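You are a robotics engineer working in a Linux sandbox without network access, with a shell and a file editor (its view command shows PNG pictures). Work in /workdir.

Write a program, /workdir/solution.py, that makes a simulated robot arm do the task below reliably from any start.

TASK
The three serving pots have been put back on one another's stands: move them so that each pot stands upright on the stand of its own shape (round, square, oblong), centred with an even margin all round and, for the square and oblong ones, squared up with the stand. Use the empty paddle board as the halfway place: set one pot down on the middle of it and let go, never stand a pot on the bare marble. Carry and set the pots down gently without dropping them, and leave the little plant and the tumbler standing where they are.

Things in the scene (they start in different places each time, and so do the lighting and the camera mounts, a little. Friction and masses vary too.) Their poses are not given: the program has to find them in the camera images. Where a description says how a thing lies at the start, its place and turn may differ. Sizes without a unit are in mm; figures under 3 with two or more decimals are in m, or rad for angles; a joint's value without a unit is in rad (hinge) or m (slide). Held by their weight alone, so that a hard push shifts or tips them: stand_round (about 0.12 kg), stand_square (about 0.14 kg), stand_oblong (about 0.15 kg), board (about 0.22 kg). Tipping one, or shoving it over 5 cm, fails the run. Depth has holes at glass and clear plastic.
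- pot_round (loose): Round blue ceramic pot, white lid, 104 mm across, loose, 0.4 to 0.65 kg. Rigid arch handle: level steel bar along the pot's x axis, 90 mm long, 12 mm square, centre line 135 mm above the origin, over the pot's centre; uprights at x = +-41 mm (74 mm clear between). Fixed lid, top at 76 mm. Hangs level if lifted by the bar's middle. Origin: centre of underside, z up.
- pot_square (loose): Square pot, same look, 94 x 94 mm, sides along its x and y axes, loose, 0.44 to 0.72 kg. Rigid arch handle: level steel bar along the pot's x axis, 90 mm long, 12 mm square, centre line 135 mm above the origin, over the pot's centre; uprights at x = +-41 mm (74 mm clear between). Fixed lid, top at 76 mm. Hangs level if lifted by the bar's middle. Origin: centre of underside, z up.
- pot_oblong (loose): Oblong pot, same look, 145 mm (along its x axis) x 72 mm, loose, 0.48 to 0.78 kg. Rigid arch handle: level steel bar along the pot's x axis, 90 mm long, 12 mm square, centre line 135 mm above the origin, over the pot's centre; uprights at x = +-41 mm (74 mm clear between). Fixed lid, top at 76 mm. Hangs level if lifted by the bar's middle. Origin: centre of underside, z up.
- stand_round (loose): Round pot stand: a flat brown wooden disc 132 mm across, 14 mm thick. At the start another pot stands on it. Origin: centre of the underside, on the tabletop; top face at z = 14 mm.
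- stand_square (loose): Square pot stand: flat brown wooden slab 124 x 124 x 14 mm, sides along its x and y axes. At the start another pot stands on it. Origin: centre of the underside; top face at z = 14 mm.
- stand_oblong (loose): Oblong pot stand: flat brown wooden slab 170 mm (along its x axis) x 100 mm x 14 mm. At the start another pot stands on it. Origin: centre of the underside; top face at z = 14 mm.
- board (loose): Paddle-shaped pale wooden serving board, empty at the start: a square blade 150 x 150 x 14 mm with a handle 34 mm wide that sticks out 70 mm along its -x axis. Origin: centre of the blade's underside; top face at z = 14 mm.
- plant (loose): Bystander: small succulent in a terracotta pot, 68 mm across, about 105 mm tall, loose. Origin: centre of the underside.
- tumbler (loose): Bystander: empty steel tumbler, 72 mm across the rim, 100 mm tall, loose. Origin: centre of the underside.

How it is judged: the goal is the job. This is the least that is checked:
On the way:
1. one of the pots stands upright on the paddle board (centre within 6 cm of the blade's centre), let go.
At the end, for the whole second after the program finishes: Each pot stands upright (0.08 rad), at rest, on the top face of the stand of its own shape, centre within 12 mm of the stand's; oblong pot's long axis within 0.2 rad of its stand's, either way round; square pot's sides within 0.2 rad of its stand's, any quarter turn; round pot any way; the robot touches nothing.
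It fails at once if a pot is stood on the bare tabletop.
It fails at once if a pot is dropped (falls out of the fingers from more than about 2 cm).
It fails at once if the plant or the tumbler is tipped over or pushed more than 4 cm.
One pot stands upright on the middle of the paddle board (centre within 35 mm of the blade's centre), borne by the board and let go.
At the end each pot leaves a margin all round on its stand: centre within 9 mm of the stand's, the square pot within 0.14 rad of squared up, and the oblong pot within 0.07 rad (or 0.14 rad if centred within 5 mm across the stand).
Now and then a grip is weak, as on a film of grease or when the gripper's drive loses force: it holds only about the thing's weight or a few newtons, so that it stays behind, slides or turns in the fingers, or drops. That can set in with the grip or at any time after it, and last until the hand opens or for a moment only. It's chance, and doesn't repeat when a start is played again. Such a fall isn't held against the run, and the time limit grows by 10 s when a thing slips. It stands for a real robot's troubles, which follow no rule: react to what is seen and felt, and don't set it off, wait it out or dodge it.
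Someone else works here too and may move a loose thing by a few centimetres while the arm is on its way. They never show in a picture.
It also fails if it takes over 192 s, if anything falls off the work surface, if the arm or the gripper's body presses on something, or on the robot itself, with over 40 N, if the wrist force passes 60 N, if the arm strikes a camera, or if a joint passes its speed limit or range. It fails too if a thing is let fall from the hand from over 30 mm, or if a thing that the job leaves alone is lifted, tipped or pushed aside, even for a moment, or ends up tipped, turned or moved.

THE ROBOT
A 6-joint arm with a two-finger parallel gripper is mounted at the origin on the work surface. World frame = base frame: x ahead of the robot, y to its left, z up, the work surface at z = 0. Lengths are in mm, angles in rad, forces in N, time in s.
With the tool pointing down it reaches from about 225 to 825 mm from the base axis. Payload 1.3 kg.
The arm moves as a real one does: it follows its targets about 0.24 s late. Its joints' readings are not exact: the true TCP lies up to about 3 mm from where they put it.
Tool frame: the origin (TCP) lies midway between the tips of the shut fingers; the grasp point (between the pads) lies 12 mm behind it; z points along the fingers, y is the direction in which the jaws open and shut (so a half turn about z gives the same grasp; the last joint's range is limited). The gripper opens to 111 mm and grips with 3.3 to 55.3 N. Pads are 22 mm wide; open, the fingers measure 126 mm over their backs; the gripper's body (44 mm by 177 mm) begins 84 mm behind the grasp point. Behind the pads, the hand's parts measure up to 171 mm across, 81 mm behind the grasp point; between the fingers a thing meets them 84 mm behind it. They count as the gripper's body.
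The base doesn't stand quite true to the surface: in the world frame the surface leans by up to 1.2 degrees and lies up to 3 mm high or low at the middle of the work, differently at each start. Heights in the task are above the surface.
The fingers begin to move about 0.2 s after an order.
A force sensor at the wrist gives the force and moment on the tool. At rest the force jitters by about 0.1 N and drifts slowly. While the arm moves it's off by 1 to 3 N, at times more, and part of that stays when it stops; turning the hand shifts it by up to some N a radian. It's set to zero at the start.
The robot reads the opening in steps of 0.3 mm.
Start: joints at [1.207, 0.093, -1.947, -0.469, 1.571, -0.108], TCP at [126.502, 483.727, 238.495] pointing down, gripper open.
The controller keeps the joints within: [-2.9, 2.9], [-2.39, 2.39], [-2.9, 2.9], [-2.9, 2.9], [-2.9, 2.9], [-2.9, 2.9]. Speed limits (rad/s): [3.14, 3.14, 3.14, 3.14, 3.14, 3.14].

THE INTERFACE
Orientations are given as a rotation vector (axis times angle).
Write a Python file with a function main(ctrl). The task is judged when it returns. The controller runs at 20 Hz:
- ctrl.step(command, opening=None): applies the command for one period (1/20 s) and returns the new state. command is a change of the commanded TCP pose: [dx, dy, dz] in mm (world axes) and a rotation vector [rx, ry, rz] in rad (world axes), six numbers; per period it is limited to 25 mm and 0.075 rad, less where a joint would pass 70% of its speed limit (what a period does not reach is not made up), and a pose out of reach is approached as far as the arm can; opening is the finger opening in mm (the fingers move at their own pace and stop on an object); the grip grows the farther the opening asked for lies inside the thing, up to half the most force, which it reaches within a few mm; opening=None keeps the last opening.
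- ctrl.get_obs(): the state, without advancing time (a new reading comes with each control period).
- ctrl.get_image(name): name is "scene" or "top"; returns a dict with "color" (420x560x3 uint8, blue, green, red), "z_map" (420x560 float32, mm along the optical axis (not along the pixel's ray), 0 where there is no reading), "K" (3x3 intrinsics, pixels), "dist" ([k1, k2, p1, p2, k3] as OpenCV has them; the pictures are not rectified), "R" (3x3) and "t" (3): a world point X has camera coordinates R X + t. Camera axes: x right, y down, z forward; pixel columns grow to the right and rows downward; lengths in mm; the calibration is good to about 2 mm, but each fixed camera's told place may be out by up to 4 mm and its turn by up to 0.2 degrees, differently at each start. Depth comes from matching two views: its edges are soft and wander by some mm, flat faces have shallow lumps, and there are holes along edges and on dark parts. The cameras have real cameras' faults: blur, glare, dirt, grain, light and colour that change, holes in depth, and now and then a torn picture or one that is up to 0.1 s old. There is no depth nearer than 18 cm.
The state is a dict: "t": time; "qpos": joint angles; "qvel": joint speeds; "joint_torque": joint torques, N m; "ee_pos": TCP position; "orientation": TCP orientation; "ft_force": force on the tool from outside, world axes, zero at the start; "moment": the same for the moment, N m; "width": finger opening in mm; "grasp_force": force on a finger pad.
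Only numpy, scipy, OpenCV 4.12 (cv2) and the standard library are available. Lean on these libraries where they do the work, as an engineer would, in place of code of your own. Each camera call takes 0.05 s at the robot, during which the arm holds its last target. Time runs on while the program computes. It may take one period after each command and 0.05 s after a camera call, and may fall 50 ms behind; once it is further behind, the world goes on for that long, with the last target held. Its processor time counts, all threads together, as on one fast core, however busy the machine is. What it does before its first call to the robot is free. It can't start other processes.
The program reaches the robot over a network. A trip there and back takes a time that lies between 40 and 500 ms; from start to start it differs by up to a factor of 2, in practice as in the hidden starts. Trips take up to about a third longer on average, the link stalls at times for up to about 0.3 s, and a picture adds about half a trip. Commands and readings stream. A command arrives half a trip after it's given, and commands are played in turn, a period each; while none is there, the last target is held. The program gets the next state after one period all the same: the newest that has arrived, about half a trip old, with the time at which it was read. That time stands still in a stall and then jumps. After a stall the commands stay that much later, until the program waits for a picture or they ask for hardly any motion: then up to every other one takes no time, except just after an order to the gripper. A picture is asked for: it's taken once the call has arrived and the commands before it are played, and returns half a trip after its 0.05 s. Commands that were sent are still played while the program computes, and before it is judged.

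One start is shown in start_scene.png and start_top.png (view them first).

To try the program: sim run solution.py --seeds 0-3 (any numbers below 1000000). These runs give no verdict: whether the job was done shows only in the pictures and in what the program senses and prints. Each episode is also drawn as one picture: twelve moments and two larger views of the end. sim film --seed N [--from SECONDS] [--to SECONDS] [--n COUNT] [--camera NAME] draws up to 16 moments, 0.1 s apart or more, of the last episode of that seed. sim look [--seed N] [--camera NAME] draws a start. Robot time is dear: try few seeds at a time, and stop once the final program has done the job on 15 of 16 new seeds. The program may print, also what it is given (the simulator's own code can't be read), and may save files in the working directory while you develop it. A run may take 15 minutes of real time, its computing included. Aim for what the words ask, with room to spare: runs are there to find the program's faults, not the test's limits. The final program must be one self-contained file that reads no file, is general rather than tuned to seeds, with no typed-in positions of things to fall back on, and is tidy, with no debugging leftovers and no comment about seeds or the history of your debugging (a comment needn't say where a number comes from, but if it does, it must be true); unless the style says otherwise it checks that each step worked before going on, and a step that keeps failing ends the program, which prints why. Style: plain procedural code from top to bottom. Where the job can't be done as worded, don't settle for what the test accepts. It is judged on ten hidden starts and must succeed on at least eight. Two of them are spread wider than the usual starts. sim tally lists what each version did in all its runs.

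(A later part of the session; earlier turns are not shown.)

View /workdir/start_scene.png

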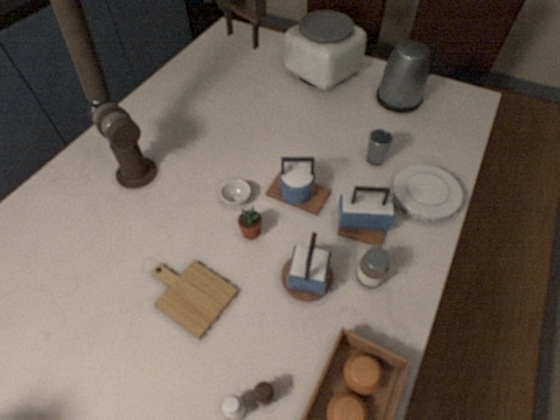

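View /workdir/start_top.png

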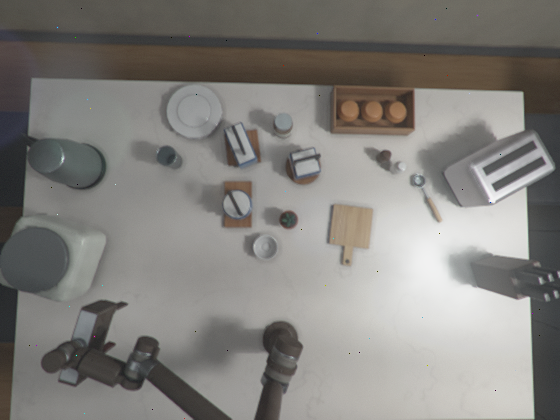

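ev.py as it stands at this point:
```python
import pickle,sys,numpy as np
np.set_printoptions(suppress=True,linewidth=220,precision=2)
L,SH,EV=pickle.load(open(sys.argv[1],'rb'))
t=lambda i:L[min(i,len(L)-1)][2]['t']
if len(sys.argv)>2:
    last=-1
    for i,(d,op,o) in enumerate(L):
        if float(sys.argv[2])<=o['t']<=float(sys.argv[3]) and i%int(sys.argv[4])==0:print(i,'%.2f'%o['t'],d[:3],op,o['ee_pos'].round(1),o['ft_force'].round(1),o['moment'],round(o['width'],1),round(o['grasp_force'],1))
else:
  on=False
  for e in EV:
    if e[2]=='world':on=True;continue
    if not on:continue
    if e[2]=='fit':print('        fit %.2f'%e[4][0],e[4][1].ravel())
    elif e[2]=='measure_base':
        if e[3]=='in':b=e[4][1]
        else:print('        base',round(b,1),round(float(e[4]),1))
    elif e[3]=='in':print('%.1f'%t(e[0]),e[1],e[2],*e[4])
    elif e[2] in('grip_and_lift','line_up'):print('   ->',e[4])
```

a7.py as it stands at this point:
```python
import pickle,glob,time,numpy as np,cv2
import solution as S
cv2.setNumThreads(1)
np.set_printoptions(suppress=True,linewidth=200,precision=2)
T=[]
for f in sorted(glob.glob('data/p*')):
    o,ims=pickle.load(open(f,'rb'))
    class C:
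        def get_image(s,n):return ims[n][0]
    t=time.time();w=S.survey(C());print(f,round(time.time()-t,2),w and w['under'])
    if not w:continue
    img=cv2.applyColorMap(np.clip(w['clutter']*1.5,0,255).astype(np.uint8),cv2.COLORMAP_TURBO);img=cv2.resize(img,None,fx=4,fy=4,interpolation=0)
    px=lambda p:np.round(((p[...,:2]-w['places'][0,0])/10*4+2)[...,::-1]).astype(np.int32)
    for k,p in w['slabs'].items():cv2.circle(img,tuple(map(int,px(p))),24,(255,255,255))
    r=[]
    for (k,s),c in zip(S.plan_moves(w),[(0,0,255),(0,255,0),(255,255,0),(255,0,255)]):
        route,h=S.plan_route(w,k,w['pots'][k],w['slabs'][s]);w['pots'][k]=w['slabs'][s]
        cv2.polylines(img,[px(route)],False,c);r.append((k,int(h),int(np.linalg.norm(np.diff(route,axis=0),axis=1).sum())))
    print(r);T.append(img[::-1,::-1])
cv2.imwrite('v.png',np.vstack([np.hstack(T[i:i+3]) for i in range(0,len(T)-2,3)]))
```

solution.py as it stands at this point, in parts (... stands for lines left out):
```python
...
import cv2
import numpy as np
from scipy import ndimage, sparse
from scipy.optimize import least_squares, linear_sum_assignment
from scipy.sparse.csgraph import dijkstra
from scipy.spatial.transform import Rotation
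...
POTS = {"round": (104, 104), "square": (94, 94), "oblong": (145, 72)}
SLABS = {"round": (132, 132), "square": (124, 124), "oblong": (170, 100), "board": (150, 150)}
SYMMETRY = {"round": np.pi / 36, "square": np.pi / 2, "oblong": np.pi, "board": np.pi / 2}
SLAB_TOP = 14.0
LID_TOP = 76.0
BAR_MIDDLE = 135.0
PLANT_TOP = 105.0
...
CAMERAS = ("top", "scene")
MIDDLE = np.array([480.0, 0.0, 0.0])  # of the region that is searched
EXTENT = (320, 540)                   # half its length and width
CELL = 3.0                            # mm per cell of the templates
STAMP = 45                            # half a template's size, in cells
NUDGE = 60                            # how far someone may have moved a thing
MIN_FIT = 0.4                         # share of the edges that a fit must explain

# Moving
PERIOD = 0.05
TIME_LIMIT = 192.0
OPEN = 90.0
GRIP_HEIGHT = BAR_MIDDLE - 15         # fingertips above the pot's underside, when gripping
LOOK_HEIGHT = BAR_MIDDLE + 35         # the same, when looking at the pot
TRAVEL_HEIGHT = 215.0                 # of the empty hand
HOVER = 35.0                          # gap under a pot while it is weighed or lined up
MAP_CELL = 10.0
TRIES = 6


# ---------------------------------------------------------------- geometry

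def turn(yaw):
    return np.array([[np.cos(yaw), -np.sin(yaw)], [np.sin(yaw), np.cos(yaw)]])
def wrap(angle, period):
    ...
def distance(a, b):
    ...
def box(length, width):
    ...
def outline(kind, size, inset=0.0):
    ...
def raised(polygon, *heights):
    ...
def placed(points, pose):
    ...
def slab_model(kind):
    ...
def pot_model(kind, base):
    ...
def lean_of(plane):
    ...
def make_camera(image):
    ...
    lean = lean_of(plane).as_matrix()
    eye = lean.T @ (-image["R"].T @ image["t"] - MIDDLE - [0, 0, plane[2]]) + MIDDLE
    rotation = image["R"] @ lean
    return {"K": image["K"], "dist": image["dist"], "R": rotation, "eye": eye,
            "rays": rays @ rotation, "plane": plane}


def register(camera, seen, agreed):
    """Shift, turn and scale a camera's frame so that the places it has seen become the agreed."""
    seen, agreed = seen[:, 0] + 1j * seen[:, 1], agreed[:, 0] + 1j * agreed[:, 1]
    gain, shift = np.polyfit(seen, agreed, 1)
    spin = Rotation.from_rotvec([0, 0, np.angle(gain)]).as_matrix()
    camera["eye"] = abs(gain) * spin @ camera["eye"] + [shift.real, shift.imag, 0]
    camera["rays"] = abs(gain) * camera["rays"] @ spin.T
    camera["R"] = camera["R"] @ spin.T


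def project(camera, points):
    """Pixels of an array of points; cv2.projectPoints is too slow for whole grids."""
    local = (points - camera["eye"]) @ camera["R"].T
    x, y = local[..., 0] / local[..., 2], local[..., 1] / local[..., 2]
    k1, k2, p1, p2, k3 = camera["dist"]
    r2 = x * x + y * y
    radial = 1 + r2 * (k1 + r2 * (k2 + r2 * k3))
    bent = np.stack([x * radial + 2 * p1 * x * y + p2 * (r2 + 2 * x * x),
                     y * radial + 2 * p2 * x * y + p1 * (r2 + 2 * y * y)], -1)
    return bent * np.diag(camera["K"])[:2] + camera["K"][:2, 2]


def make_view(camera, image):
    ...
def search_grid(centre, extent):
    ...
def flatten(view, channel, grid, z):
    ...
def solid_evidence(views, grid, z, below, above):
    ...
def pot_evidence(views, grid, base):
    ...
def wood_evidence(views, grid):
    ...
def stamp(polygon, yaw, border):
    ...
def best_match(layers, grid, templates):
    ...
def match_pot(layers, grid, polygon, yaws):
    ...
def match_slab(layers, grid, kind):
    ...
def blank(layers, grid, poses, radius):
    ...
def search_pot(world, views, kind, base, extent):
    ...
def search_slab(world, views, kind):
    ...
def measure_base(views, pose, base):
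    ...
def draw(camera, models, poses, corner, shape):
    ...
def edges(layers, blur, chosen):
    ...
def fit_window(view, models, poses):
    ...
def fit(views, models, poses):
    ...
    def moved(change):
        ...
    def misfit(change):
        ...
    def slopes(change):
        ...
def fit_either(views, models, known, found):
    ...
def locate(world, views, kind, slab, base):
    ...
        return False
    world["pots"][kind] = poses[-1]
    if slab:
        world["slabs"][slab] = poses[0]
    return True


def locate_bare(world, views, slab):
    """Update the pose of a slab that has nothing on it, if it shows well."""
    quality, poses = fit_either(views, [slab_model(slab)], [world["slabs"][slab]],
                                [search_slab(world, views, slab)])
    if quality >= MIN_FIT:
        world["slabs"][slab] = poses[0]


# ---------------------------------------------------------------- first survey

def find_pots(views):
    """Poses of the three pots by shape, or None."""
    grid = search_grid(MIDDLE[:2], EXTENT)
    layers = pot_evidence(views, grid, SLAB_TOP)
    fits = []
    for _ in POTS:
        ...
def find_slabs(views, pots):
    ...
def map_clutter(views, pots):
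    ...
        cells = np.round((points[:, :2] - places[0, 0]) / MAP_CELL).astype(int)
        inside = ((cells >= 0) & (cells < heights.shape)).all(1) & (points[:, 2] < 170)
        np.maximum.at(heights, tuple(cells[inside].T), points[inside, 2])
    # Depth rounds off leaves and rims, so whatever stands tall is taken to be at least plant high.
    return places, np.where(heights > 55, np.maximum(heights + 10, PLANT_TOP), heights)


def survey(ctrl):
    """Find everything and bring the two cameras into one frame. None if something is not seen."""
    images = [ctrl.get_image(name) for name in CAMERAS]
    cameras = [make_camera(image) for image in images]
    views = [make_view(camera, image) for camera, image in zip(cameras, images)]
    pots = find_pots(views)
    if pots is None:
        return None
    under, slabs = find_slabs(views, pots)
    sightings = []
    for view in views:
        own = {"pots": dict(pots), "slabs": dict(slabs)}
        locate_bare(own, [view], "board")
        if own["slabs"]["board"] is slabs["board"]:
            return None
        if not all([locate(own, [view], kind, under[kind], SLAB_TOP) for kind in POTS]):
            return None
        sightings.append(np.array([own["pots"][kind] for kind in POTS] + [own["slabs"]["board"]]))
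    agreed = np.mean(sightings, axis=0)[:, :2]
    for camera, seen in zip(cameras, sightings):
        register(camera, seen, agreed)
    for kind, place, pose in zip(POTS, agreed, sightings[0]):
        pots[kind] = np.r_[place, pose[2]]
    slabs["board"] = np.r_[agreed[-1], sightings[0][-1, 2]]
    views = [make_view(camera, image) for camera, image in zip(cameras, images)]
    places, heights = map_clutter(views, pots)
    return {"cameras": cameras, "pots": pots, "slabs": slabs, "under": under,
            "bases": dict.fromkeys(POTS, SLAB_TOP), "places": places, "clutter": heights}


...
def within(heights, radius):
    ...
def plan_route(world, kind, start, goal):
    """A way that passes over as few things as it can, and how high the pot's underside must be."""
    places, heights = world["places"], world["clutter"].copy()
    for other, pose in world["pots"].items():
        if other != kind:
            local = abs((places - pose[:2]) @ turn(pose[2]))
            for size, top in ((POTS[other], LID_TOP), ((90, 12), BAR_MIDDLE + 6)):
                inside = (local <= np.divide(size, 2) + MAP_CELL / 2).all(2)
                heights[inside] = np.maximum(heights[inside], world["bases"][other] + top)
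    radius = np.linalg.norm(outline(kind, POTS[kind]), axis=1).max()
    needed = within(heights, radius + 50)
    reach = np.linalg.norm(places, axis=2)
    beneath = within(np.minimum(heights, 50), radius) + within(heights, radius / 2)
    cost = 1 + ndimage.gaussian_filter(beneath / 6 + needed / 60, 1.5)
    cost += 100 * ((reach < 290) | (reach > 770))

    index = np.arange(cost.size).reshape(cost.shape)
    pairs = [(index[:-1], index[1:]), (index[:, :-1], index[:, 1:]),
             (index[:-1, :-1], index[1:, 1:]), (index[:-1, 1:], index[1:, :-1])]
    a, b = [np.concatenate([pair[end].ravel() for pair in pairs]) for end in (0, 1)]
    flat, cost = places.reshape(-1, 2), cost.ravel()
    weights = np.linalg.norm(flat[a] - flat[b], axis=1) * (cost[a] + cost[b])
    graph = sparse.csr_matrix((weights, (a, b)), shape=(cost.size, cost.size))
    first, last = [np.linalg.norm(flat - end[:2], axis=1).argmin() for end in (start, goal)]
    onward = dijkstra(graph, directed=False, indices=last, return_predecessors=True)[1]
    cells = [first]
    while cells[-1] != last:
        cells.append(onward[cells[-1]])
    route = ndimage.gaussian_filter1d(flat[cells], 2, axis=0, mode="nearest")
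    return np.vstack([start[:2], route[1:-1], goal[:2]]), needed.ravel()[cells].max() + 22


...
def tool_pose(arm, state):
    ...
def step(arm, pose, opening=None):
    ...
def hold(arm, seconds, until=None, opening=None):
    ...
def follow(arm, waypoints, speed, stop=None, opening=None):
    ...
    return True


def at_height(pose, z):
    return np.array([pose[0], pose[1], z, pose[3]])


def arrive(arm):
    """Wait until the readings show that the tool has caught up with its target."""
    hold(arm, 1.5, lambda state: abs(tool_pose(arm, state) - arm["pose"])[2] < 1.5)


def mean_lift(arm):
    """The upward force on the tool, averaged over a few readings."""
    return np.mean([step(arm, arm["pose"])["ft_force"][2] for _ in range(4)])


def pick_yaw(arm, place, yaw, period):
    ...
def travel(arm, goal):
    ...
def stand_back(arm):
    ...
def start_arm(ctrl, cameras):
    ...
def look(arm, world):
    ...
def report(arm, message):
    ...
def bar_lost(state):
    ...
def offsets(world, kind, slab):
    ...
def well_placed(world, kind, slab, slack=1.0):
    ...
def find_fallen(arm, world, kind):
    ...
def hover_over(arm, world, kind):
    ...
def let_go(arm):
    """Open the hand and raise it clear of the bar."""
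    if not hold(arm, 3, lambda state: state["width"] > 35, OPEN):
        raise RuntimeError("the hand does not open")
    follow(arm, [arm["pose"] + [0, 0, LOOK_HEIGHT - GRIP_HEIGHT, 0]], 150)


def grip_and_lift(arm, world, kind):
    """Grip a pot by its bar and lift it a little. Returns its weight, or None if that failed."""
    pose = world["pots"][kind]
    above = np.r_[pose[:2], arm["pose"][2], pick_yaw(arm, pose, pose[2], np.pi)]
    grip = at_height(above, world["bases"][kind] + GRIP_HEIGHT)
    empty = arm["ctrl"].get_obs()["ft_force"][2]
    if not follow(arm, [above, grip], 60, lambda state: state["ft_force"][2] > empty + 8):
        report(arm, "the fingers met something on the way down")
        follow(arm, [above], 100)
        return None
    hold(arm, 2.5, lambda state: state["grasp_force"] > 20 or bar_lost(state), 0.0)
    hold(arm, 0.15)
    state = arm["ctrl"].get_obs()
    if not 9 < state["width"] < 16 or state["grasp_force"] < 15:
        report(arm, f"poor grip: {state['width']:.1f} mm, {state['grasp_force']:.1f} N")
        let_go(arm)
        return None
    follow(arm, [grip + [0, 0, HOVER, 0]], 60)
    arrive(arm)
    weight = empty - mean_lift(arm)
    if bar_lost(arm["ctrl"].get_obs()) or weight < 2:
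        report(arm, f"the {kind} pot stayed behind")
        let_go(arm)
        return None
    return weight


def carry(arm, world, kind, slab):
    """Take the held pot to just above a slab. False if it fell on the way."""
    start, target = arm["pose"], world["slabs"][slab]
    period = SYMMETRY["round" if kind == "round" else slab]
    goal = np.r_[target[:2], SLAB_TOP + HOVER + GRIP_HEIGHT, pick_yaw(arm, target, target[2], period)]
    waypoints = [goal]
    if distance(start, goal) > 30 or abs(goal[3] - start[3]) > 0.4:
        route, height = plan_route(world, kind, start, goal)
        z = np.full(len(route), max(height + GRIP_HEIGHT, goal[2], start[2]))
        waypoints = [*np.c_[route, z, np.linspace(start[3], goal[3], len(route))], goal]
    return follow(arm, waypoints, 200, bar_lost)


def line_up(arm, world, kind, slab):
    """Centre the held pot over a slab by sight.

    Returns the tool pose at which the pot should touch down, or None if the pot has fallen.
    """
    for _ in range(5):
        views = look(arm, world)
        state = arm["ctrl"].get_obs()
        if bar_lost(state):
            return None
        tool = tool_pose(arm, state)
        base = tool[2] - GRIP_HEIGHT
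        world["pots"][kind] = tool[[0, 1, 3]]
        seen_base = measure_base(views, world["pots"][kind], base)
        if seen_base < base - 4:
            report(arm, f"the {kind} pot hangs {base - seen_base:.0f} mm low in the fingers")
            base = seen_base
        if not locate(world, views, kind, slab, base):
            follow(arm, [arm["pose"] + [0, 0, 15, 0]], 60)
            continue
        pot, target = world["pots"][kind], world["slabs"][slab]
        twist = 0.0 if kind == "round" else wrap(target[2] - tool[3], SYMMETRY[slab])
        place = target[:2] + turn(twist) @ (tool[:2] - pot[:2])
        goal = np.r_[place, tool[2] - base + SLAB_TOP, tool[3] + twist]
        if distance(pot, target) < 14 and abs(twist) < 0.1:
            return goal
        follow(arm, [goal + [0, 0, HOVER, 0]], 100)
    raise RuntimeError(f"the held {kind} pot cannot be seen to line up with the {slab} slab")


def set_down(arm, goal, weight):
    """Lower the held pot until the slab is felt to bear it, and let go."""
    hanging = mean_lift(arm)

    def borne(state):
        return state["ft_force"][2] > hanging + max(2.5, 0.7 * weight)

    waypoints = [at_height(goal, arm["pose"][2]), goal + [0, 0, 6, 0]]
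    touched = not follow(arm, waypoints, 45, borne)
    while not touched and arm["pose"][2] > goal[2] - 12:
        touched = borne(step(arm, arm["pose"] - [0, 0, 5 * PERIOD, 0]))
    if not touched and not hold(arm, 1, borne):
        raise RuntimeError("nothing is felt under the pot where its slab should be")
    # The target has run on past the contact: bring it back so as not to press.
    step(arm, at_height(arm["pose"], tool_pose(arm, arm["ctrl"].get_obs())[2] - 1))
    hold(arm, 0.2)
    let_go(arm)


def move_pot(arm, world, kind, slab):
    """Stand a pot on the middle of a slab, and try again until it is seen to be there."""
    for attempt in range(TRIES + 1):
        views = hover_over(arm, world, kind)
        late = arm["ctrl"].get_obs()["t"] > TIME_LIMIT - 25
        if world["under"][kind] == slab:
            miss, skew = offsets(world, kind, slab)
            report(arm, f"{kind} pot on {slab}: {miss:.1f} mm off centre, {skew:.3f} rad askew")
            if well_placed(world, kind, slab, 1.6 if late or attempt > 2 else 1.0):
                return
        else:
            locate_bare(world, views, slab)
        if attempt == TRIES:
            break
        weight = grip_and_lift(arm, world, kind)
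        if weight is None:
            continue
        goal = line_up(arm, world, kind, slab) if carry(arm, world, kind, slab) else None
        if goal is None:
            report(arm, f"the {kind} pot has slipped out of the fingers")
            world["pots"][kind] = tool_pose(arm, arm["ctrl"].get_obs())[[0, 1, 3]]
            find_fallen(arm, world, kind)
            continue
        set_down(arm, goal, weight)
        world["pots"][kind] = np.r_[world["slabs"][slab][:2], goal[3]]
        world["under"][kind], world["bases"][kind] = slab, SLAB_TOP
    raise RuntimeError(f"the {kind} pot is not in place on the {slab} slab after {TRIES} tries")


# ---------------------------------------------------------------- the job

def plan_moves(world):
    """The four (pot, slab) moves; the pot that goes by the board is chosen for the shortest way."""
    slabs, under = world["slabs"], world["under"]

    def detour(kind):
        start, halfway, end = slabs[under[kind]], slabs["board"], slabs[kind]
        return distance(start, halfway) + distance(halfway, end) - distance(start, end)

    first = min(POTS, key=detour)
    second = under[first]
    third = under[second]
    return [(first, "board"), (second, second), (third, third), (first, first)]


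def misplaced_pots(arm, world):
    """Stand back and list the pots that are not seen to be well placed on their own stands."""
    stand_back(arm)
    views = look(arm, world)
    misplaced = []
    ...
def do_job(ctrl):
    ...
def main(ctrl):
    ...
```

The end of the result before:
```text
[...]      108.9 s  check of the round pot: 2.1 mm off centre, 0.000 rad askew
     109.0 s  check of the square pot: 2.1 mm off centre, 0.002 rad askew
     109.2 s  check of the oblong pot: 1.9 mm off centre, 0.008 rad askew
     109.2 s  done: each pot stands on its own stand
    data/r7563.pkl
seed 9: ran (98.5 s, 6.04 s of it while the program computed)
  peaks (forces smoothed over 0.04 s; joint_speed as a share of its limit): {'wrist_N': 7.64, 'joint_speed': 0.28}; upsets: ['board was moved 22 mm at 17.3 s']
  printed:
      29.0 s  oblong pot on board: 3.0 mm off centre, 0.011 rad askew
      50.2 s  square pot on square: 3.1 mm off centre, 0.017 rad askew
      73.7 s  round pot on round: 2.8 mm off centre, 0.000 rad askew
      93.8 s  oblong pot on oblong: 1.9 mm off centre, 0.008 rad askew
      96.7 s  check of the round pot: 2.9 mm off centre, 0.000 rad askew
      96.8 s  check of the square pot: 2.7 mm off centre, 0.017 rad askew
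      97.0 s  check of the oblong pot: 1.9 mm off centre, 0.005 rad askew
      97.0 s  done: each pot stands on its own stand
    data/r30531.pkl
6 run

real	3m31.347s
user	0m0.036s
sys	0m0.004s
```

```bash
cd /workdir; cat > a8.py <<'E'
import pickle,sys,glob,numpy as np
import solution as S
np.set_printoptions(suppress=True,linewidth=220,precision=1)
for f in sys.argv[1:]:
    L,SH,EV=pickle.load(open(f,'rb'))
    w=[e for e in EV if e[2]=='world'][-1][3]
    plane=np.mean([c['plane'] for c in w['cameras']],0)
    arm=dict(lean=S.lean_of(plane),pose=np.zeros(4),origin=S.MIDDLE+[0,0,np.clip(plane[2]/2,-3,3)])
    print(f)
    for e in EV:
        if e[2]=='measure_base':
            if e[3]=='in':b=e[4][1]
            else:db=e[4]-b
        if e[2]=='carry' and e[3]=='in':kind=e[4][0];gz=None
        if e[2]=='set_down' and e[3]=='in':goal=e[4][0];i0=e[0];wt=e[4][1]
        if e[2]=='let_go' and e[3]=='in' and 'i0' in dir() and i0:
            p=S.tool_pose(arm,L[e[0]-1][2]);F=[o['ft_force'][2] for _,_,o in L[i0:e[0]+10]]
            print('  %6s w %.1f seen-exp %5.1f touch-134 %5.1f xyerr'%(kind,wt,db,p[2]-134),p[:2]-goal[:2],'peak %.1f'%max(F),'width %.1f'%L[e[0]-1][2]['width']);i0=0
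    for cam,(n,_,im) in zip(w['cameras'],SH[-2:]):
        r=[]
        for k in S.POTS:
            ww=dict(pots=dict(w['pots']),slabs=dict(w['slabs']))
            ok=S.locate(ww,[S.make_view(cam,im)],k,k,14.);r.append('%s %s %.3f'%(ok,(ww['pots'][k]-ww['slabs'][k])[:2],S.offsets(ww,k,k)[1]))
        print('   ',n,r)
E
export OMP_NUM_THREADS=1 OPENBLAS_NUM_THREADS=1; python3 a8.py data/r*.pkl; python3 ev.py data/r2749.pkl 52.8 54.3 1; python3 ev.py data/r7563.pkl 37.5 39 1; sim tally
```

```text
data/r20533.pkl
   round w 5.7 seen-exp   1.5 touch-134  -0.5 xyerr [ 1.  -1.2] peak 4.9 width 11.9
  oblong w 4.9 seen-exp  -1.3 touch-134   0.7 xyerr [1.6 0.9] peak 5.4 width 11.9
  square w 6.7 seen-exp   0.2 touch-134   0.4 xyerr [1.8 0.2] peak 6.4 width 11.9
   round w 5.5 seen-exp  -0.8 touch-134   0.3 xyerr [ 1.2 -1.3] peak 3.7 width 11.9
    top ['True [-1.8  3.2] 0.000', 'True [-0.3  1.8] 0.000', 'True [2.6 0.1] 0.010']
    scene ['True [1.2 0.9] 0.000', 'True [1.6 1.2] 0.008', 'True [0.9 2.3] 0.009']
data/r21337.pkl
   round w 6.2 seen-exp  -0.7 touch-134   0.1 xyerr [ 1.7 -0.6] peak 3.7 width 11.9
  oblong w 6.3 seen-exp  -2.5 touch-134   0.3 xyerr [1.4 1.1] peak 4.8 width 11.9
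  square w 6.8 seen-exp   0.0 touch-134  -0.3 xyerr [1.7 0.2] peak 3.9 width 11.9
   round w 6.0 seen-exp   0.7 touch-134  -0.1 xyerr [ 1.3 -1.3] peak 4.4 width 11.9
    top ['True [1.7 0.8] 0.000', 'True [ 0.5 -0.7] 0.009', 'True [ 2.7 -0.8] 0.017']
    scene ['True [ 1.6 -0.5] 0.000', 'True [1.3 0.8] 0.018', 'True [1.4 2.7] 0.018']
data/r23262.pkl
  square w 6.9 seen-exp  -1.1 touch-134  -0.1 xyerr [1.7 0.2] peak 6.4 width 11.9
   round w 6.1 seen-exp   1.6 touch-134  -0.0 xyerr [1.5 1.4] peak 7.1 width 11.9
  oblong w 7.7 seen-exp   0.0 touch-134   0.3 xyerr [ 1.4 -1.2] peak 6.4 width 11.9
  square w 7.1 seen-exp  -2.3 touch-134   3.2 xyerr [ 1.8 -0.2] peak 5.4 width 11.9
    top ['True [0.5 1.9] 0.000', 'True [-1.9  1. ] 0.023', 'True [ 1.1 -0.8] 0.010']
    scene ['True [0.5 4. ] 0.000', 'True [0.4 0.3] 0.001', 'True [ 0.8 -0.6] 0.007']
data/r26727.pkl
   round w 4.9 seen-exp  -0.8 touch-134   1.1 xyerr [1.5 1.3] peak 6.5 width 11.9
  oblong w 6.6 seen-exp   0.3 touch-134   0.2 xyerr [ 1.5 -1.3] peak 6.1 width 11.9
  square w 6.7 seen-exp   0.1 touch-134  -0.1 xyerr [ 1.6 -0.2] peak 6.2 width 11.9
   round w 5.0 seen-exp   2.4 touch-134  -1.5 xyerr [1.5 0.2] peak 6.7 width 11.9
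    top ['True [-0.5  0.7] 0.000', 'True [1.5 0.3] 0.003', 'True [2.  1.3] 0.005']
    scene ['True [2.2 1.4] 0.000', 'True [2.1 0.1] 0.005', 'True [ 1.4 -0.5] 0.002']
data/r2749.pkl
  oblong w 6.0 seen-exp  -2.7 touch-134   1.1 xyerr [1.7 0.7] peak 8.3 width 11.9
  square w 6.5 seen-exp  -1.1 touch-134   0.8 xyerr [1.7 0.5] peak 6.4 width 11.9
   round w 4.7 seen-exp   2.4 touch-134  -0.8 xyerr [ 1.5 -0.4] peak 6.5 width 11.9
  oblong w 5.8 seen-exp   1.7 touch-134  -1.1 xyerr [ 2.  -1.1] peak 8.5 width 11.9
    top ['True [0.8 0.6] 0.000', 'True [0.5 0.8] 0.002', 'True [ 1.9 -0.6] 0.003']
    scene ['True [1.4 0.4] 0.000', 'True [1.3 2.8] 0.006', 'True [ 2.8 -1. ] 0.003']
data/r30531.pkl
  oblong w 6.3 seen-exp  -1.2 touch-134   0.9 xyerr [ 1.5 -1.3] peak 6.4 width 11.9
  square w 5.9 seen-exp   2.8 touch-134  -0.7 xyerr [1.6 0.3] peak 5.4 width 11.9
   round w 6.6 seen-exp   3.5 touch-134  -1.2 xyerr [1.8 0.9] peak 6.6 width 11.9
  oblong w 6.6 seen-exp   0.8 touch-134   1.0 xyerr [ 1.2 -1.6] peak 7.0 width 11.9
    top ['True [ 2.1 -2.2] 0.000', 'True [ 0.8 -1.8] 0.013', 'True [ 2.3 -1.9] 0.012']
    scene ['True [2.8 0.2] 0.000', 'True [ 2.5 -1.8] 0.023', 'True [ 1.5 -0.8] 0.006']
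data/r33181.pkl
  square w 5.3 seen-exp  -1.2 touch-134   2.6 xyerr [ 1.4 -1.3] peak 6.0 width 11.9
   round w 5.0 seen-exp   3.1 touch-134  -0.9 xyerr [1.7 0.5] peak 7.1 width 11.9
  oblong w 6.7 seen-exp  -0.1 touch-134  -0.2 xyerr [1.9 0.2] peak 5.9 width 11.9
  square w 5.4 seen-exp   2.3 touch-134  -1.1 xyerr [ 1.7 -0.6] peak 4.7 width 11.9
    top ['True [ 2.3 -0.2] 0.000', 'True [1.4 0.2] 0.002', 'True [ 2.3 -0.2] 0.009']
    scene ['True [2.4 2.4] 0.000', 'True [ 2.5 -0.6] 0.003', 'True [ 2.4 -0.1] 0.007']
data/r3733.pkl
   round w 6.0 seen-exp   1.7 touch-134  -1.7 xyerr [1.7 0.6] peak 6.4 width 11.9
  oblong w 6.9 seen-exp  -8.5 touch-134   8.9 xyerr [ 1.6 -1.6] peak 6.8 width 11.9
  square w 6.3 seen-exp   1.1 touch-134  -0.4 xyerr [ 1.5 -0.8] peak 5.6 width 11.9
   round w 6.0 seen-exp   0.4 touch-134   0.6 xyerr [1.9 0.1] peak 6.7 width 11.9
    top ['True [0.3 0.2] 0.000', 'True [ 0.6 -2.2] 0.026', 'True [ 2.1 -2.7] 0.001']
    scene ['True [2.  1.9] 0.000', 'True [ 1.6 -1.4] 0.006', 'True [ 1.4 -0.7] 0.008']
data/r7563.pkl
  oblong w 5.5 seen-exp  -2.6 touch-134   0.6 xyerr [1.4 1. ] peak 6.7 width 11.9
  square w 5.4 seen-exp   1.9 touch-134  -0.6 xyerr [ 1.3 -0.2] peak 6.3 width 11.9
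   round w 5.5 seen-exp   0.6 touch-134  -0.1 xyerr [ 1.7 -0.8] peak 6.9 width 11.9
  oblong w 5.3 seen-exp   1.4 touch-134  -0.2 xyerr [ 1.1 -1.2] peak 6.3 width 11.9
    top ['True [2.1 1.4] 0.000', 'True [0.8 0.3] 0.002', 'True [ 1.7 -1.7] 0.005']
    scene ['True [ 1.8 -0. ] 0.000', 'True [2.6 0.5] 0.005', 'True [ 1.6 -0.9] 0.008']
829 52.82 [ 0.01 -0.    0.78] None [ 498.4 -162.   135. ] [ 0.1 -0.5 -0. ] [-0.03 -0.01  0.03] 11.9 12.7
830 52.87 [ 0.02 -0.    1.25] None [ 498.4 -162.   135. ] [ 0.3 -0.4  0. ] [-0.03 -0.01  0.03] 11.9 12.7
831 52.91 [ 0.02 -0.    1.75] None [ 498.4 -162.   135. ] [ 0.2 -0.5  0.1] [-0.04 -0.02  0.03] 11.9 12.7
832 52.96 [ 0.03 -0.    2.22] None [ 498.4 -162.   135. ] [ 0.4 -0.6  0.1] [-0.03 -0.01  0.02] 11.9 12.7
833 53.02 [ 0.03 -0.    2.59] None [ 498.4 -162.   135. ] [ 0.5 -0.5  0.1] [-0.04 -0.01  0.02] 11.9 12.7
834 53.07 [ 0.04 -0.    2.84] None [ 498.4 -162.   135. ] [ 0.5 -0.8  0. ] [-0.03 -0.01  0.02] 11.9 12.7
835 53.11 [ 0.04 -0.    2.97] None [ 498.4 -162.   135. ] [ 0.2 -0.5 -0.1] [-0.03 -0.01  0.03] 11.9 12.7
836 53.16 [ 0.04 -0.    3.  ] None [ 498.4 -162.   135. ] [ 0.3 -0.5 -0. ] [-0.03 -0.02  0.04] 11.9 12.7
837 53.22 [ 0.04 -0.    2.99] None [ 498.4 -162.   135. ] [ 0.4 -0.5  0. ] [-0.04 -0.01  0.04] 11.9 12.7
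838 53.27 [ 0.04 -0.    2.92] None [ 498.3 -162.   135. ] [ 1.9 -1.   0.2] [-0.13 -0.24  0.04] 11.9 12.7
839 53.31 [ 0.04 -0.    2.76] None [ 497.8 -161.9  134.9] [ 1.1 -1.1  1.6] [-0.11 -0.16  0.04] 11.9 12.7
840 53.36 [ 0.03 -0.    2.47] None [ 496.2 -161.7  134.1] [ 1.4 -1.6  0.6] [-0.24 -0.17  0.06] 11.9 12.7
841 53.37 [ 0.03 -0.    2.06] None [ 495.9 -161.6  134.1] [ 1.3 -1.6  0.2] [-0.23 -0.17  0.05] 11.9 12.7
842 53.42 [ 0.02 -0.    1.58] None [ 494.7 -161.1  134.5] [ 0.8 -1.6 -1.7] [-0.2  -0.06  0.04] 11.9 12.7
843 53.52 [ 0.01 -0.    1.09] None [ 495.1 -160.9  139.9] [ 0.  -0.5 -1.1] [-0.08  0.01  0.03] 11.9 12.7
844 53.56 [ 0.01 -0.    0.66] None [ 496.  -161.1  143.3] [ 0.  -0.3 -0.8] [-0.03  0.    0.03] 11.9 12.7
845 53.61 [ 0.   -0.    0.33] None [ 496.8 -161.2  147.3] [-0.1 -0.2 -0.5] [-0.02 -0.01  0.03] 11.9 12.7
846 53.65 [ 0.   -0.    0.12] None [ 497.4 -161.3  150.4] [-0.  -0.5 -0.8] [-0.02 -0.02  0.03] 11.9 12.7
847 53.70 [ 0.   -0.    0.02] None [ 498.  -161.7  154.1] [-0.1 -0.5  1.5] [-0.01  0.02  0.02] 8.1 0.4
848 53.77 [0. 0. 0.] None [ 499.  -162.5  159.5] [ 0.4 -1.4  0.8] [-0.04 -0.03  0.03] 1.9 0.0
849 53.82 [0. 0. 0.] None [ 499.  -162.2  161.8] [-0.3 -0.8  0.1] [-0.02 -0.01  0.03] 0.6 0.0
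850 53.84 [0. 0. 0.] None [ 498.9 -162.1  162.8] [ 0.2 -0.7  0. ] [-0.01 -0.01  0.03] 0.3 0.0
851 53.89 [0. 0. 0.] None [ 498.8 -162.1  164.7] [ 0.5 -0.5 -0. ] [-0.03 -0.01  0.03] 0.3 0.0
852 53.97 [0. 0. 0.] None [ 498.9 -162.1  167. ] [ 0.6 -0.6 -0.1] [-0.02 -0.02  0.03] 0.3 0.0
853 54.02 [0. 0. 0.] None [ 498.8 -162.2  168. ] [ 0.4 -0.4  0.1] [-0.02 -0.02  0.03] 0.3 0.0
854 54.05 [0. 0. 0.] None [ 498.8 -162.2  168.4] [ 0.4 -0.3  0.1] [-0.03 -0.02  0.02] 0.3 0.0
855 54.10 [0. 0. 0.] None [ 498.7 -162.2  168.9] [ 0.5 -0.8 -0. ] [-0.03 -0.01  0.02] 0.3 0.0
856 54.13 [0. 0. 0.] None [ 498.7 -162.2  169.1] [ 0.5 -0.5 -0.4] [-0.02 -0.01  0.02] 0.3 0.0
857 54.18 [0. 0. 0.] None [ 498.7 -162.2  169.4] [ 0.4 -0.5 -0. ] [-0.03 -0.01  0.02] 0.3 0.0
858 54.26 [0. 0. 0.] None [ 498.7 -162.3  169.6] [ 0.5 -0.6 -0.2] [-0.03 -0.01  0.02] 0.3 0.0
575 37.53 [0.01 0.   1.25] None [ 538.2 -146.2  132.6] [ 0.4  0.8 -1.1] [ 0.02 -0.17 -0.01] 11.9 27.7
576 37.57 [0.01 0.   1.75] None [ 538.2 -146.2  132.6] [ 0.3  0.7 -0.8] [ 0.03 -0.17 -0.01] 11.9 27.6
577 37.62 [0.02 0.01 2.22] None [ 538.2 -146.3  132.6] [ 0.6  0.3 -1.1] [ 0.   -0.18 -0.01] 11.9 27.7
578 37.67 [0.02 0.01 2.59] None [ 538.2 -146.3  132.6] [ 0.4  0.9 -0.9] [ 0.06 -0.15 -0.01] 11.9 27.6
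579 37.72 [0.02 0.01 2.84] None [ 538.1 -146.4  132.6] [ 0.2  1.5 -0.6] [ 0.13 -0.07 -0.01] 11.9 27.7
580 37.77 [0.02 0.01 2.97] None [ 538.  -146.7  132.6] [-0.2  1.6 -0.3] [ 0.17 -0.05 -0.01] 11.9 27.6
581 37.83 [0.02 0.01 3.  ] None [ 537.9 -147.1  132.6] [-0.2  1.6 -0.5] [ 0.16 -0.05 -0.02] 11.9 27.6
582 37.88 [0.02 0.01 2.99] None [ 537.7 -147.5  132.5] [-0.3  1.  -0.1] [ 0.16 -0.06 -0.01] 11.9 27.6
583 37.93 [0.02 0.01 2.92] None [ 537.7 -147.8  132.6] [ 0.1  1.6 -0.5] [ 0.16 -0.08 -0.01] 11.9 27.6
584 37.98 [0.02 0.01 2.76] None [ 537.5 -147.9  132.6] [0.6 1.3 0.2] [ 0.11 -0.23 -0.  ] 11.9 27.6
585 38.02 [0.02 0.01 2.47] None [ 537.  -148.1  132.6] [1.1 0.9 2. ] [ 0.05 -0.27 -0.01] 11.9 27.6
586 38.08 [0.01 0.01 2.06] None [ 535.9 -148.3  132.5] [1.2 0.7 0.7] [-0.03 -0.31 -0.  ] 11.9 27.7
587 38.12 [0.01 0.   1.58] None [ 534.2 -148.3  132.6] [ 0.4  0.4 -2. ] [-0.08 -0.17 -0.01] 11.9 27.7
588 38.19 [0.01 0.   1.09] None [ 532.2 -148.9  133.9] [-0.1  0.3 -4.1] [-0.04 -0.05  0.01] 11.9 27.7
589 38.24 [0.   0.   0.66] None [ 532.4 -149.7  137.2] [-0.9  0.5 -3.3] [-0.    0.05 -0.02] 11.9 27.7
590 38.26 [0.   0.   0.33] None [ 532.8 -149.7  138.6] [-1.3  0.7 -3.2] [ 0.02  0.07 -0.01] 11.9 27.6
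591 38.31 [0.   0.   0.12] None [ 534.1 -149.2  143.1] [-1.4  0.9 -2.7] [ 0.03  0.09 -0.01] 11.9 27.6
592 38.34 [0.   0.   0.02] None [ 535.  -149.1  146. ] [-0.7  0.4 -2.7] [ 0.02  0.06 -0.01] 11.5 27.6
593 38.38 [0. 0. 0.] None [ 535.8 -148.8  149.5] [-0.4  0.7 -2.3] [ 0.02  0.07 -0.  ] 11.2 27.6
594 38.43 [0. 0. 0.] None [ 537.8 -148.4  154.7] [0.1 1.3 0.2] [ 0.07 -0.   -0.02] 5.3 0.0
595 38.54 [0. 0. 0.] None [ 538.9 -149.6  162.4] [0.2 0.6 0.1] [-0.01  0.01 -0.01] 0.6 0.0
596 38.58 [0. 0. 0.] None [ 538.4 -149.7  163.3] [ 0.   0.5 -0.3] [-0.01  0.01 -0.01] 0.3 0.0
597 38.62 [0. 0. 0.] None [ 537.9 -149.9  164.5] [-0.4  0.6  0.3] [-0.01  0.01 -0.01] 0.3 0.0
598 38.66 [0. 0. 0.] None [ 537.9 -149.8  165.3] [-0.3  0.8  0.5] [-0.    0.01 -0.  ] 0.3 0.0
599 38.71 [0. 0. 0.] None [ 537.9 -149.8  166.2] [-0.7  0.1 -0.1] [-0.    0.01 -0.01] 0.3 0.0
600 38.77 [0. 0. 0.] None [ 537.7 -149.8  166.9] [-0.3  0.7  0.3] [-0.01  0.01 -0.01] 0.3 0.0
601 38.83 [0. 0. 0.] None [ 537.6 -149.7  167.2] [-0.4  0.7  0.1] [-0.01  0.01 -0.01] 0.3 0.0
602 38.87 [0. 0. 0.] None [ 537.6 -149.7  167.3] [-0.2  0.4  0.1] [-0.01  0.01 -0.  ] 0.3 0.0
603 38.92 [0. 0. 0.] None [ 537.5 -149.7  167.4] [-0.4  0.5 -0.1] [-0.01  0.   -0.  ] 0.3 0.0
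604 38.96 [0. 0. 0.] None [ 537.5 -149.7  167.5] [-0.   0.4  0.2] [-0.01  0.01 -0.01] 0.3 0.0
version 1, probe.py: 1 runs, on seeds 0; peak wrist force 1 N, highest fall 0 mm, largest shift of a thing to be left alone 0 mm
version 2, exp.py: 1 runs, on seeds 0; peak wrist force 2 N, highest fall 0 mm, largest shift of a thing to be left alone 0 mm
version 3, exp.py: 1 runs, on seeds 0; peak wrist force 8 N, highest fall 0 mm, largest shift of a thing to be left alone 0 mm
version 4, probe.py: 12 runs, on seeds 1-12; peak wrist force 2 N, highest fall 0 mm, largest shift of a thing to be left alone 0 mm
version 5, dev.py: 9 runs, on seeds 1-9; peak wrist force 9 N, highest fall 0 mm, largest shift of a thing to be left alone 0 mm
The program as it stands hasn't run.
```

```bash
cd /workdir; python3 - <<'E'
s=open('solution.py').read()
def rep(a,b):
    global s
    assert s.count(a)==1,a
    s=s.replace(a,b)
def between(a,b,new):
    global s
    i=s.index(a);j=s.index(b,i);s=s[:i]+new+s[j:]
rep("BAR_MIDDLE - 15 ","BAR_MIDDLE - 18 ")
rep("MAP_CELL = 10.0\n","FIRM = 15.0                           # least pad force of a sound grip\nMAP_CELL = 10.0\n")
rep(".max() + 22",".max() + 28")
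between("def register(","def project(",'''def register(camera, seen, agreed):
    """Shift, turn and scale a camera's frame so that the places it has seen become the agreed."""
    seen, agreed = seen @ [1, 1j], agreed @ [1, 1j]
    gain, shift = np.polyfit(seen, agreed, 1) if len(seen) > 2 else (1, np.mean(agreed - seen))
    spin = Rotation.from_rotvec([0, 0, np.angle(gain)]).as_matrix()
    camera["eye"] = abs(gain) * spin @ camera["eye"] + [shift.real, shift.imag, 0]
    camera["rays"] = abs(gain) * camera["rays"] @ spin.T
    camera["R"] = camera["R"] @ spin.T


''')
between("def locate_bare(","# -------",'''def locate_bare(world, views, slab):
    """Update the pose of a slab that has nothing on it. True if it was seen."""
    quality, poses = fit_either(views, [slab_model(slab)], [world["slabs"][slab]],
                                [search_slab(world, views, slab)])
    if quality < MIN_FIT:
        return False
    world["slabs"][slab] = poses[0]
    return True


''')
between("def survey(","# -------",'''def sight_all(world, views):
    """Locate the pots and the board; returns their places, nan for any that was not seen."""
    seen = [locate(world, views, kind, world["under"][kind], SLAB_TOP) for kind in POTS]
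    seen.append(locate_bare(world, views, "board"))
    poses = np.array([world["pots"][kind] for kind in POTS] + [world["slabs"]["board"]])
    return np.where(np.c_[seen], poses[:, :2], np.nan)


def survey(ctrl):
    """Find everything and bring the two cameras into one frame. None if something is not seen."""
    images = [ctrl.get_image(name) for name in CAMERAS]
    cameras = [make_camera(image) for image in images]
    views = [make_view(camera, image) for camera, image in zip(cameras, images)]
    pots = find_pots(views)
    if pots is None:
        return None
    under, slabs = find_slabs(views, pots)
    world = {"cameras": cameras, "pots": pots, "slabs": slabs, "under": under,
             "bases": dict.fromkeys(POTS, SLAB_TOP)}
    sightings = np.array([sight_all(world, [view]) for view in views])
    shared = np.linalg.norm(sightings[0] - sightings[1], axis=1) < 25
    if not shared.any() or np.isnan(sightings).all(0).any():
        return None
    for camera, seen in zip(cameras, sightings):
        register(camera, seen[shared], sightings[:, shared].mean(0))
    views = [make_view(camera, image) for camera, image in zip(cameras, images)]
    world["places"], world["clutter"] = map_clutter(views, pots)
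    return world


''')
between("def grip_and_lift(","def carry(",'''def set_down(arm, goal, weight):
    """Lower the held pot until it is felt to be borne, and let go. False if it fell first."""
    hanging = mean_lift(arm)

    def unloaded(state):
        return bar_lost(state) or state["ft_force"][2] > hanging + max(2.5, 0.7 * weight)

    # Slowly, for the feel of contact comes back late.
    felt = not follow(arm, [at_height(goal, arm["pose"][2]), goal + [0, 0, 5, 0]], 15, unloaded)
    while not felt and arm["pose"][2] > goal[2] - 20:
        felt = unloaded(step(arm, arm["pose"] - [0, 0, 4 * PERIOD, 0]))
    if not felt and not hold(arm, 1, unloaded):
        raise RuntimeError("nothing is felt under the pot where its slab should be")
    # The target has run on past the contact: bring it back so as not to press.
    step(arm, at_height(arm["pose"], tool_pose(arm, arm["ctrl"].get_obs())[2]))
    fell = hold(arm, 0.25, bar_lost)
    let_go(arm)
    return not fell


def sag_in_fingers(arm, views):
    """How far the held pot is seen to have slid down; 0 if that is within the depth's error."""
    tool = tool_pose(arm, arm["ctrl"].get_obs())
    base = tool[2] - GRIP_HEIGHT
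    sag = base - measure_base(views, tool[[0, 1, 3]], base)
    return sag if sag > 5 else 0.0


def grip_and_lift(arm, world, kind):
    """Grip a pot by its bar and lift it a little. Returns its weight, or None if that failed."""
    pose = world["pots"][kind]
    above = np.r_[pose[:2], arm["pose"][2], pick_yaw(arm, pose, pose[2], np.pi)]
    grip = at_height(above, world["bases"][kind] + GRIP_HEIGHT)
    empty = mean_lift(arm)
    if not follow(arm, [above, grip], 50, lambda state: state["ft_force"][2] > empty + 8):
        follow(arm, [above], 100)
        report(arm, "the fingers met something on the way down")
        return None
    hold(arm, 2.5, lambda state: state["width"] < 16, 0.0)
    hold(arm, 0.25)
    state = arm["ctrl"].get_obs()
    if not 9 < state["width"] < 16 or state["grasp_force"] < FIRM:
        report(arm, f"poor grip: {state['width']:.1f} mm, {state['grasp_force']:.1f} N")
        let_go(arm)
        return None

    follow(arm, [grip + [0, 0, HOVER, 0]], 50)
    sag = sag_in_fingers(arm, look(arm, world))
    weight = empty - mean_lift(arm)
    state = arm["ctrl"].get_obs()
    if bar_lost(state) or weight < 2:
        report(arm, f"the {kind} pot stayed behind")
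        let_go(arm)
        return None
    # A pot that has fallen on the marble is never put back there.
    if world["under"][kind] and (sag > 7 or state["grasp_force"] < FIRM):
        report(arm, f"weak grip on the {kind} pot ({state['grasp_force']:.1f} N, "
                    f"slid {sag:.0f} mm): putting it back")
        set_down(arm, grip + [0, 0, sag, 0], weight)
        return None
    return weight


''')
i=s.rindex("def set_down(");j=s.index("def move_pot(");s=s[:i]+s[j:]
rep('''        base = tool[2] - GRIP_HEIGHT
        world["pots"][kind] = tool[[0, 1, 3]]
        seen_base = measure_base(views, world["pots"][kind], base)
        if seen_base < base - 4:
            report(arm, f"the {kind} pot hangs {base - seen_base:.0f} mm low in the fingers")
            base = seen_base
''','''        sag = sag_in_fingers(arm, views)
        if sag:
            report(arm, f"the {kind} pot has slid {sag:.0f} mm in the fingers")
        base = tool[2] - GRIP_HEIGHT - sag
        world["pots"][kind] = tool[[0, 1, 3]]
''')
rep('''        if goal is None:
''','''        if goal is None or not set_down(arm, goal, weight):
''')
rep('''        set_down(arm, goal, weight)
        world''','''        world''')
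between("def arrive(","def mean_lift(","")
open('solution.py','w').write(s)
E
cat > inj_tail.py <<'E'

# fault injection (scratch copy only): loosen the grip part-way through chosen carries
_carry=carry;_n=[0]
def carry(arm,world,kind,slab):
    _n[0]+=1
    rng=np.random.default_rng(int(abs(world['cameras'][0]['eye'][0])*1000)+_n[0])
    c=arm['ctrl']
    if _n[0] in(1,3,5):
        D=distance(arm['pose'],world['slabs'][slab]);at=rng.uniform(.1,.8)*D;k=[0];orig=c.step
        def st(d,op=None):
            if k[0] or distance(arm['pose'],world['slabs'][slab])<at:
                k[0]+=1
                if k[0]==1:print('inject at',arm['pose'].round())
                op=13. if k[0]<7 else 0.
                if k[0]==7:del c.step
            return orig(d,op)
        c.step=st
    return _carry(arm,world,kind,slab)
E
cat solution.py dev_tail.py inj_tail.py > inj.py; export OMP_NUM_THREADS=1 OPENBLAS_NUM_THREADS=1; python3 a7.py | grep data;  sim run inj.py --seeds 10-11
```

```text
data/p0_13645.pkl 3.79 {'round': 'oblong', 'square': 'round', 'oblong': 'square'}
data/p1_10282.pkl 2.92 {'round': 'oblong', 'square': 'round', 'oblong': 'square'}
data/p1_20533.pkl 3.44 {'round': 'oblong', 'square': 'round', 'oblong': 'square'}
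data/p1_21337.pkl 3.01 {'round': 'oblong', 'square': 'round', 'oblong': 'square'}
data/p1_23262.pkl 2.61 {'round': 'oblong', 'square': 'round', 'oblong': 'square'}
data/p1_26727.pkl 2.94 {'round': 'oblong', 'square': 'round', 'oblong': 'square'}
data/p1_2749.pkl 2.63 {'round': 'oblong', 'square': 'round', 'oblong': 'square'}
data/p1_30531.pkl 3.4 {'round': 'oblong', 'square': 'round', 'oblong': 'square'}
data/p1_33181.pkl 2.27 {'round': 'oblong', 'square': 'round', 'oblong': 'square'}
data/p1_35755.pkl 2.51 {'round': 'oblong', 'square': 'round', 'oblong': 'square'}
data/p1_3733.pkl 2.79 {'round': 'oblong', 'square': 'round', 'oblong': 'square'}
data/p1_5267.pkl 2.38 {'round': 'oblong', 'square': 'round', 'oblong': 'square'}
data/p1_7563.pkl 2.76 {'round': 'oblong', 'square': 'round', 'oblong': 'square'}
seed 10: stopped at 94.51 s: the program stopped with an error, or used up its computing time (94.51 s, 4.26 s of it while the program computed)
  peaks (forces smoothed over 0.04 s; joint_speed as a share of its limit): {'wrist_N': 8.44, 'joint_speed': 0.38}
  printed:
    Traceback (most recent call last):
      File "/workdir/inj.py", line 901, in main
        pickle.dump((_LOG,_SH,_EV),open(f,'wb'))
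        ~~~~~~~~~~~^^^^^^^^^^^^^^^^^^^^^^^^^^^^^
    OSError: [Errno 27] File too large
    inject at [ 546. -174.  250.    0.]
      16.5 s  the oblong pot has slipped out of the fingers
      40.1 s  oblong pot on board: 2.4 mm off centre, 0.010 rad askew
    inject at [668. -79. 261.   2.]
      52.6 s  the square pot has slipped out of the fingers
      60.5 s  square pot on square: 28.6 mm off centre, 0.352 rad askew
      77.3 s  square pot on square: 1.2 mm off centre, 0.009 rad askew
    inject at [521. 112. 261.   0.]
      88.9 s  the round pot has slipped out of the fingers
    Stopped: the round pot has fallen and is not to be seen standing upright.
    data/r5267.pkl
seed 11: ran (23.81 s, 2.52 s of it while the program computed)
  peaks (forces smoothed over 0.04 s; joint_speed as a share of its limit): {'wrist_N': 7.94, 'joint_speed': 0.28}
  printed:
    inject at [ 458. -308.  250.    1.]
      17.3 s  the square pot has slipped out of the fingers
    Stopped: the square pot has fallen and is not to be seen standing upright.
    data/r35755.pkl
seed 10 drawn, picture: /workdir/pics/film_26_10.png
seed 11 drawn, picture: /workdir/pics/film_26_11.png
2 run
```

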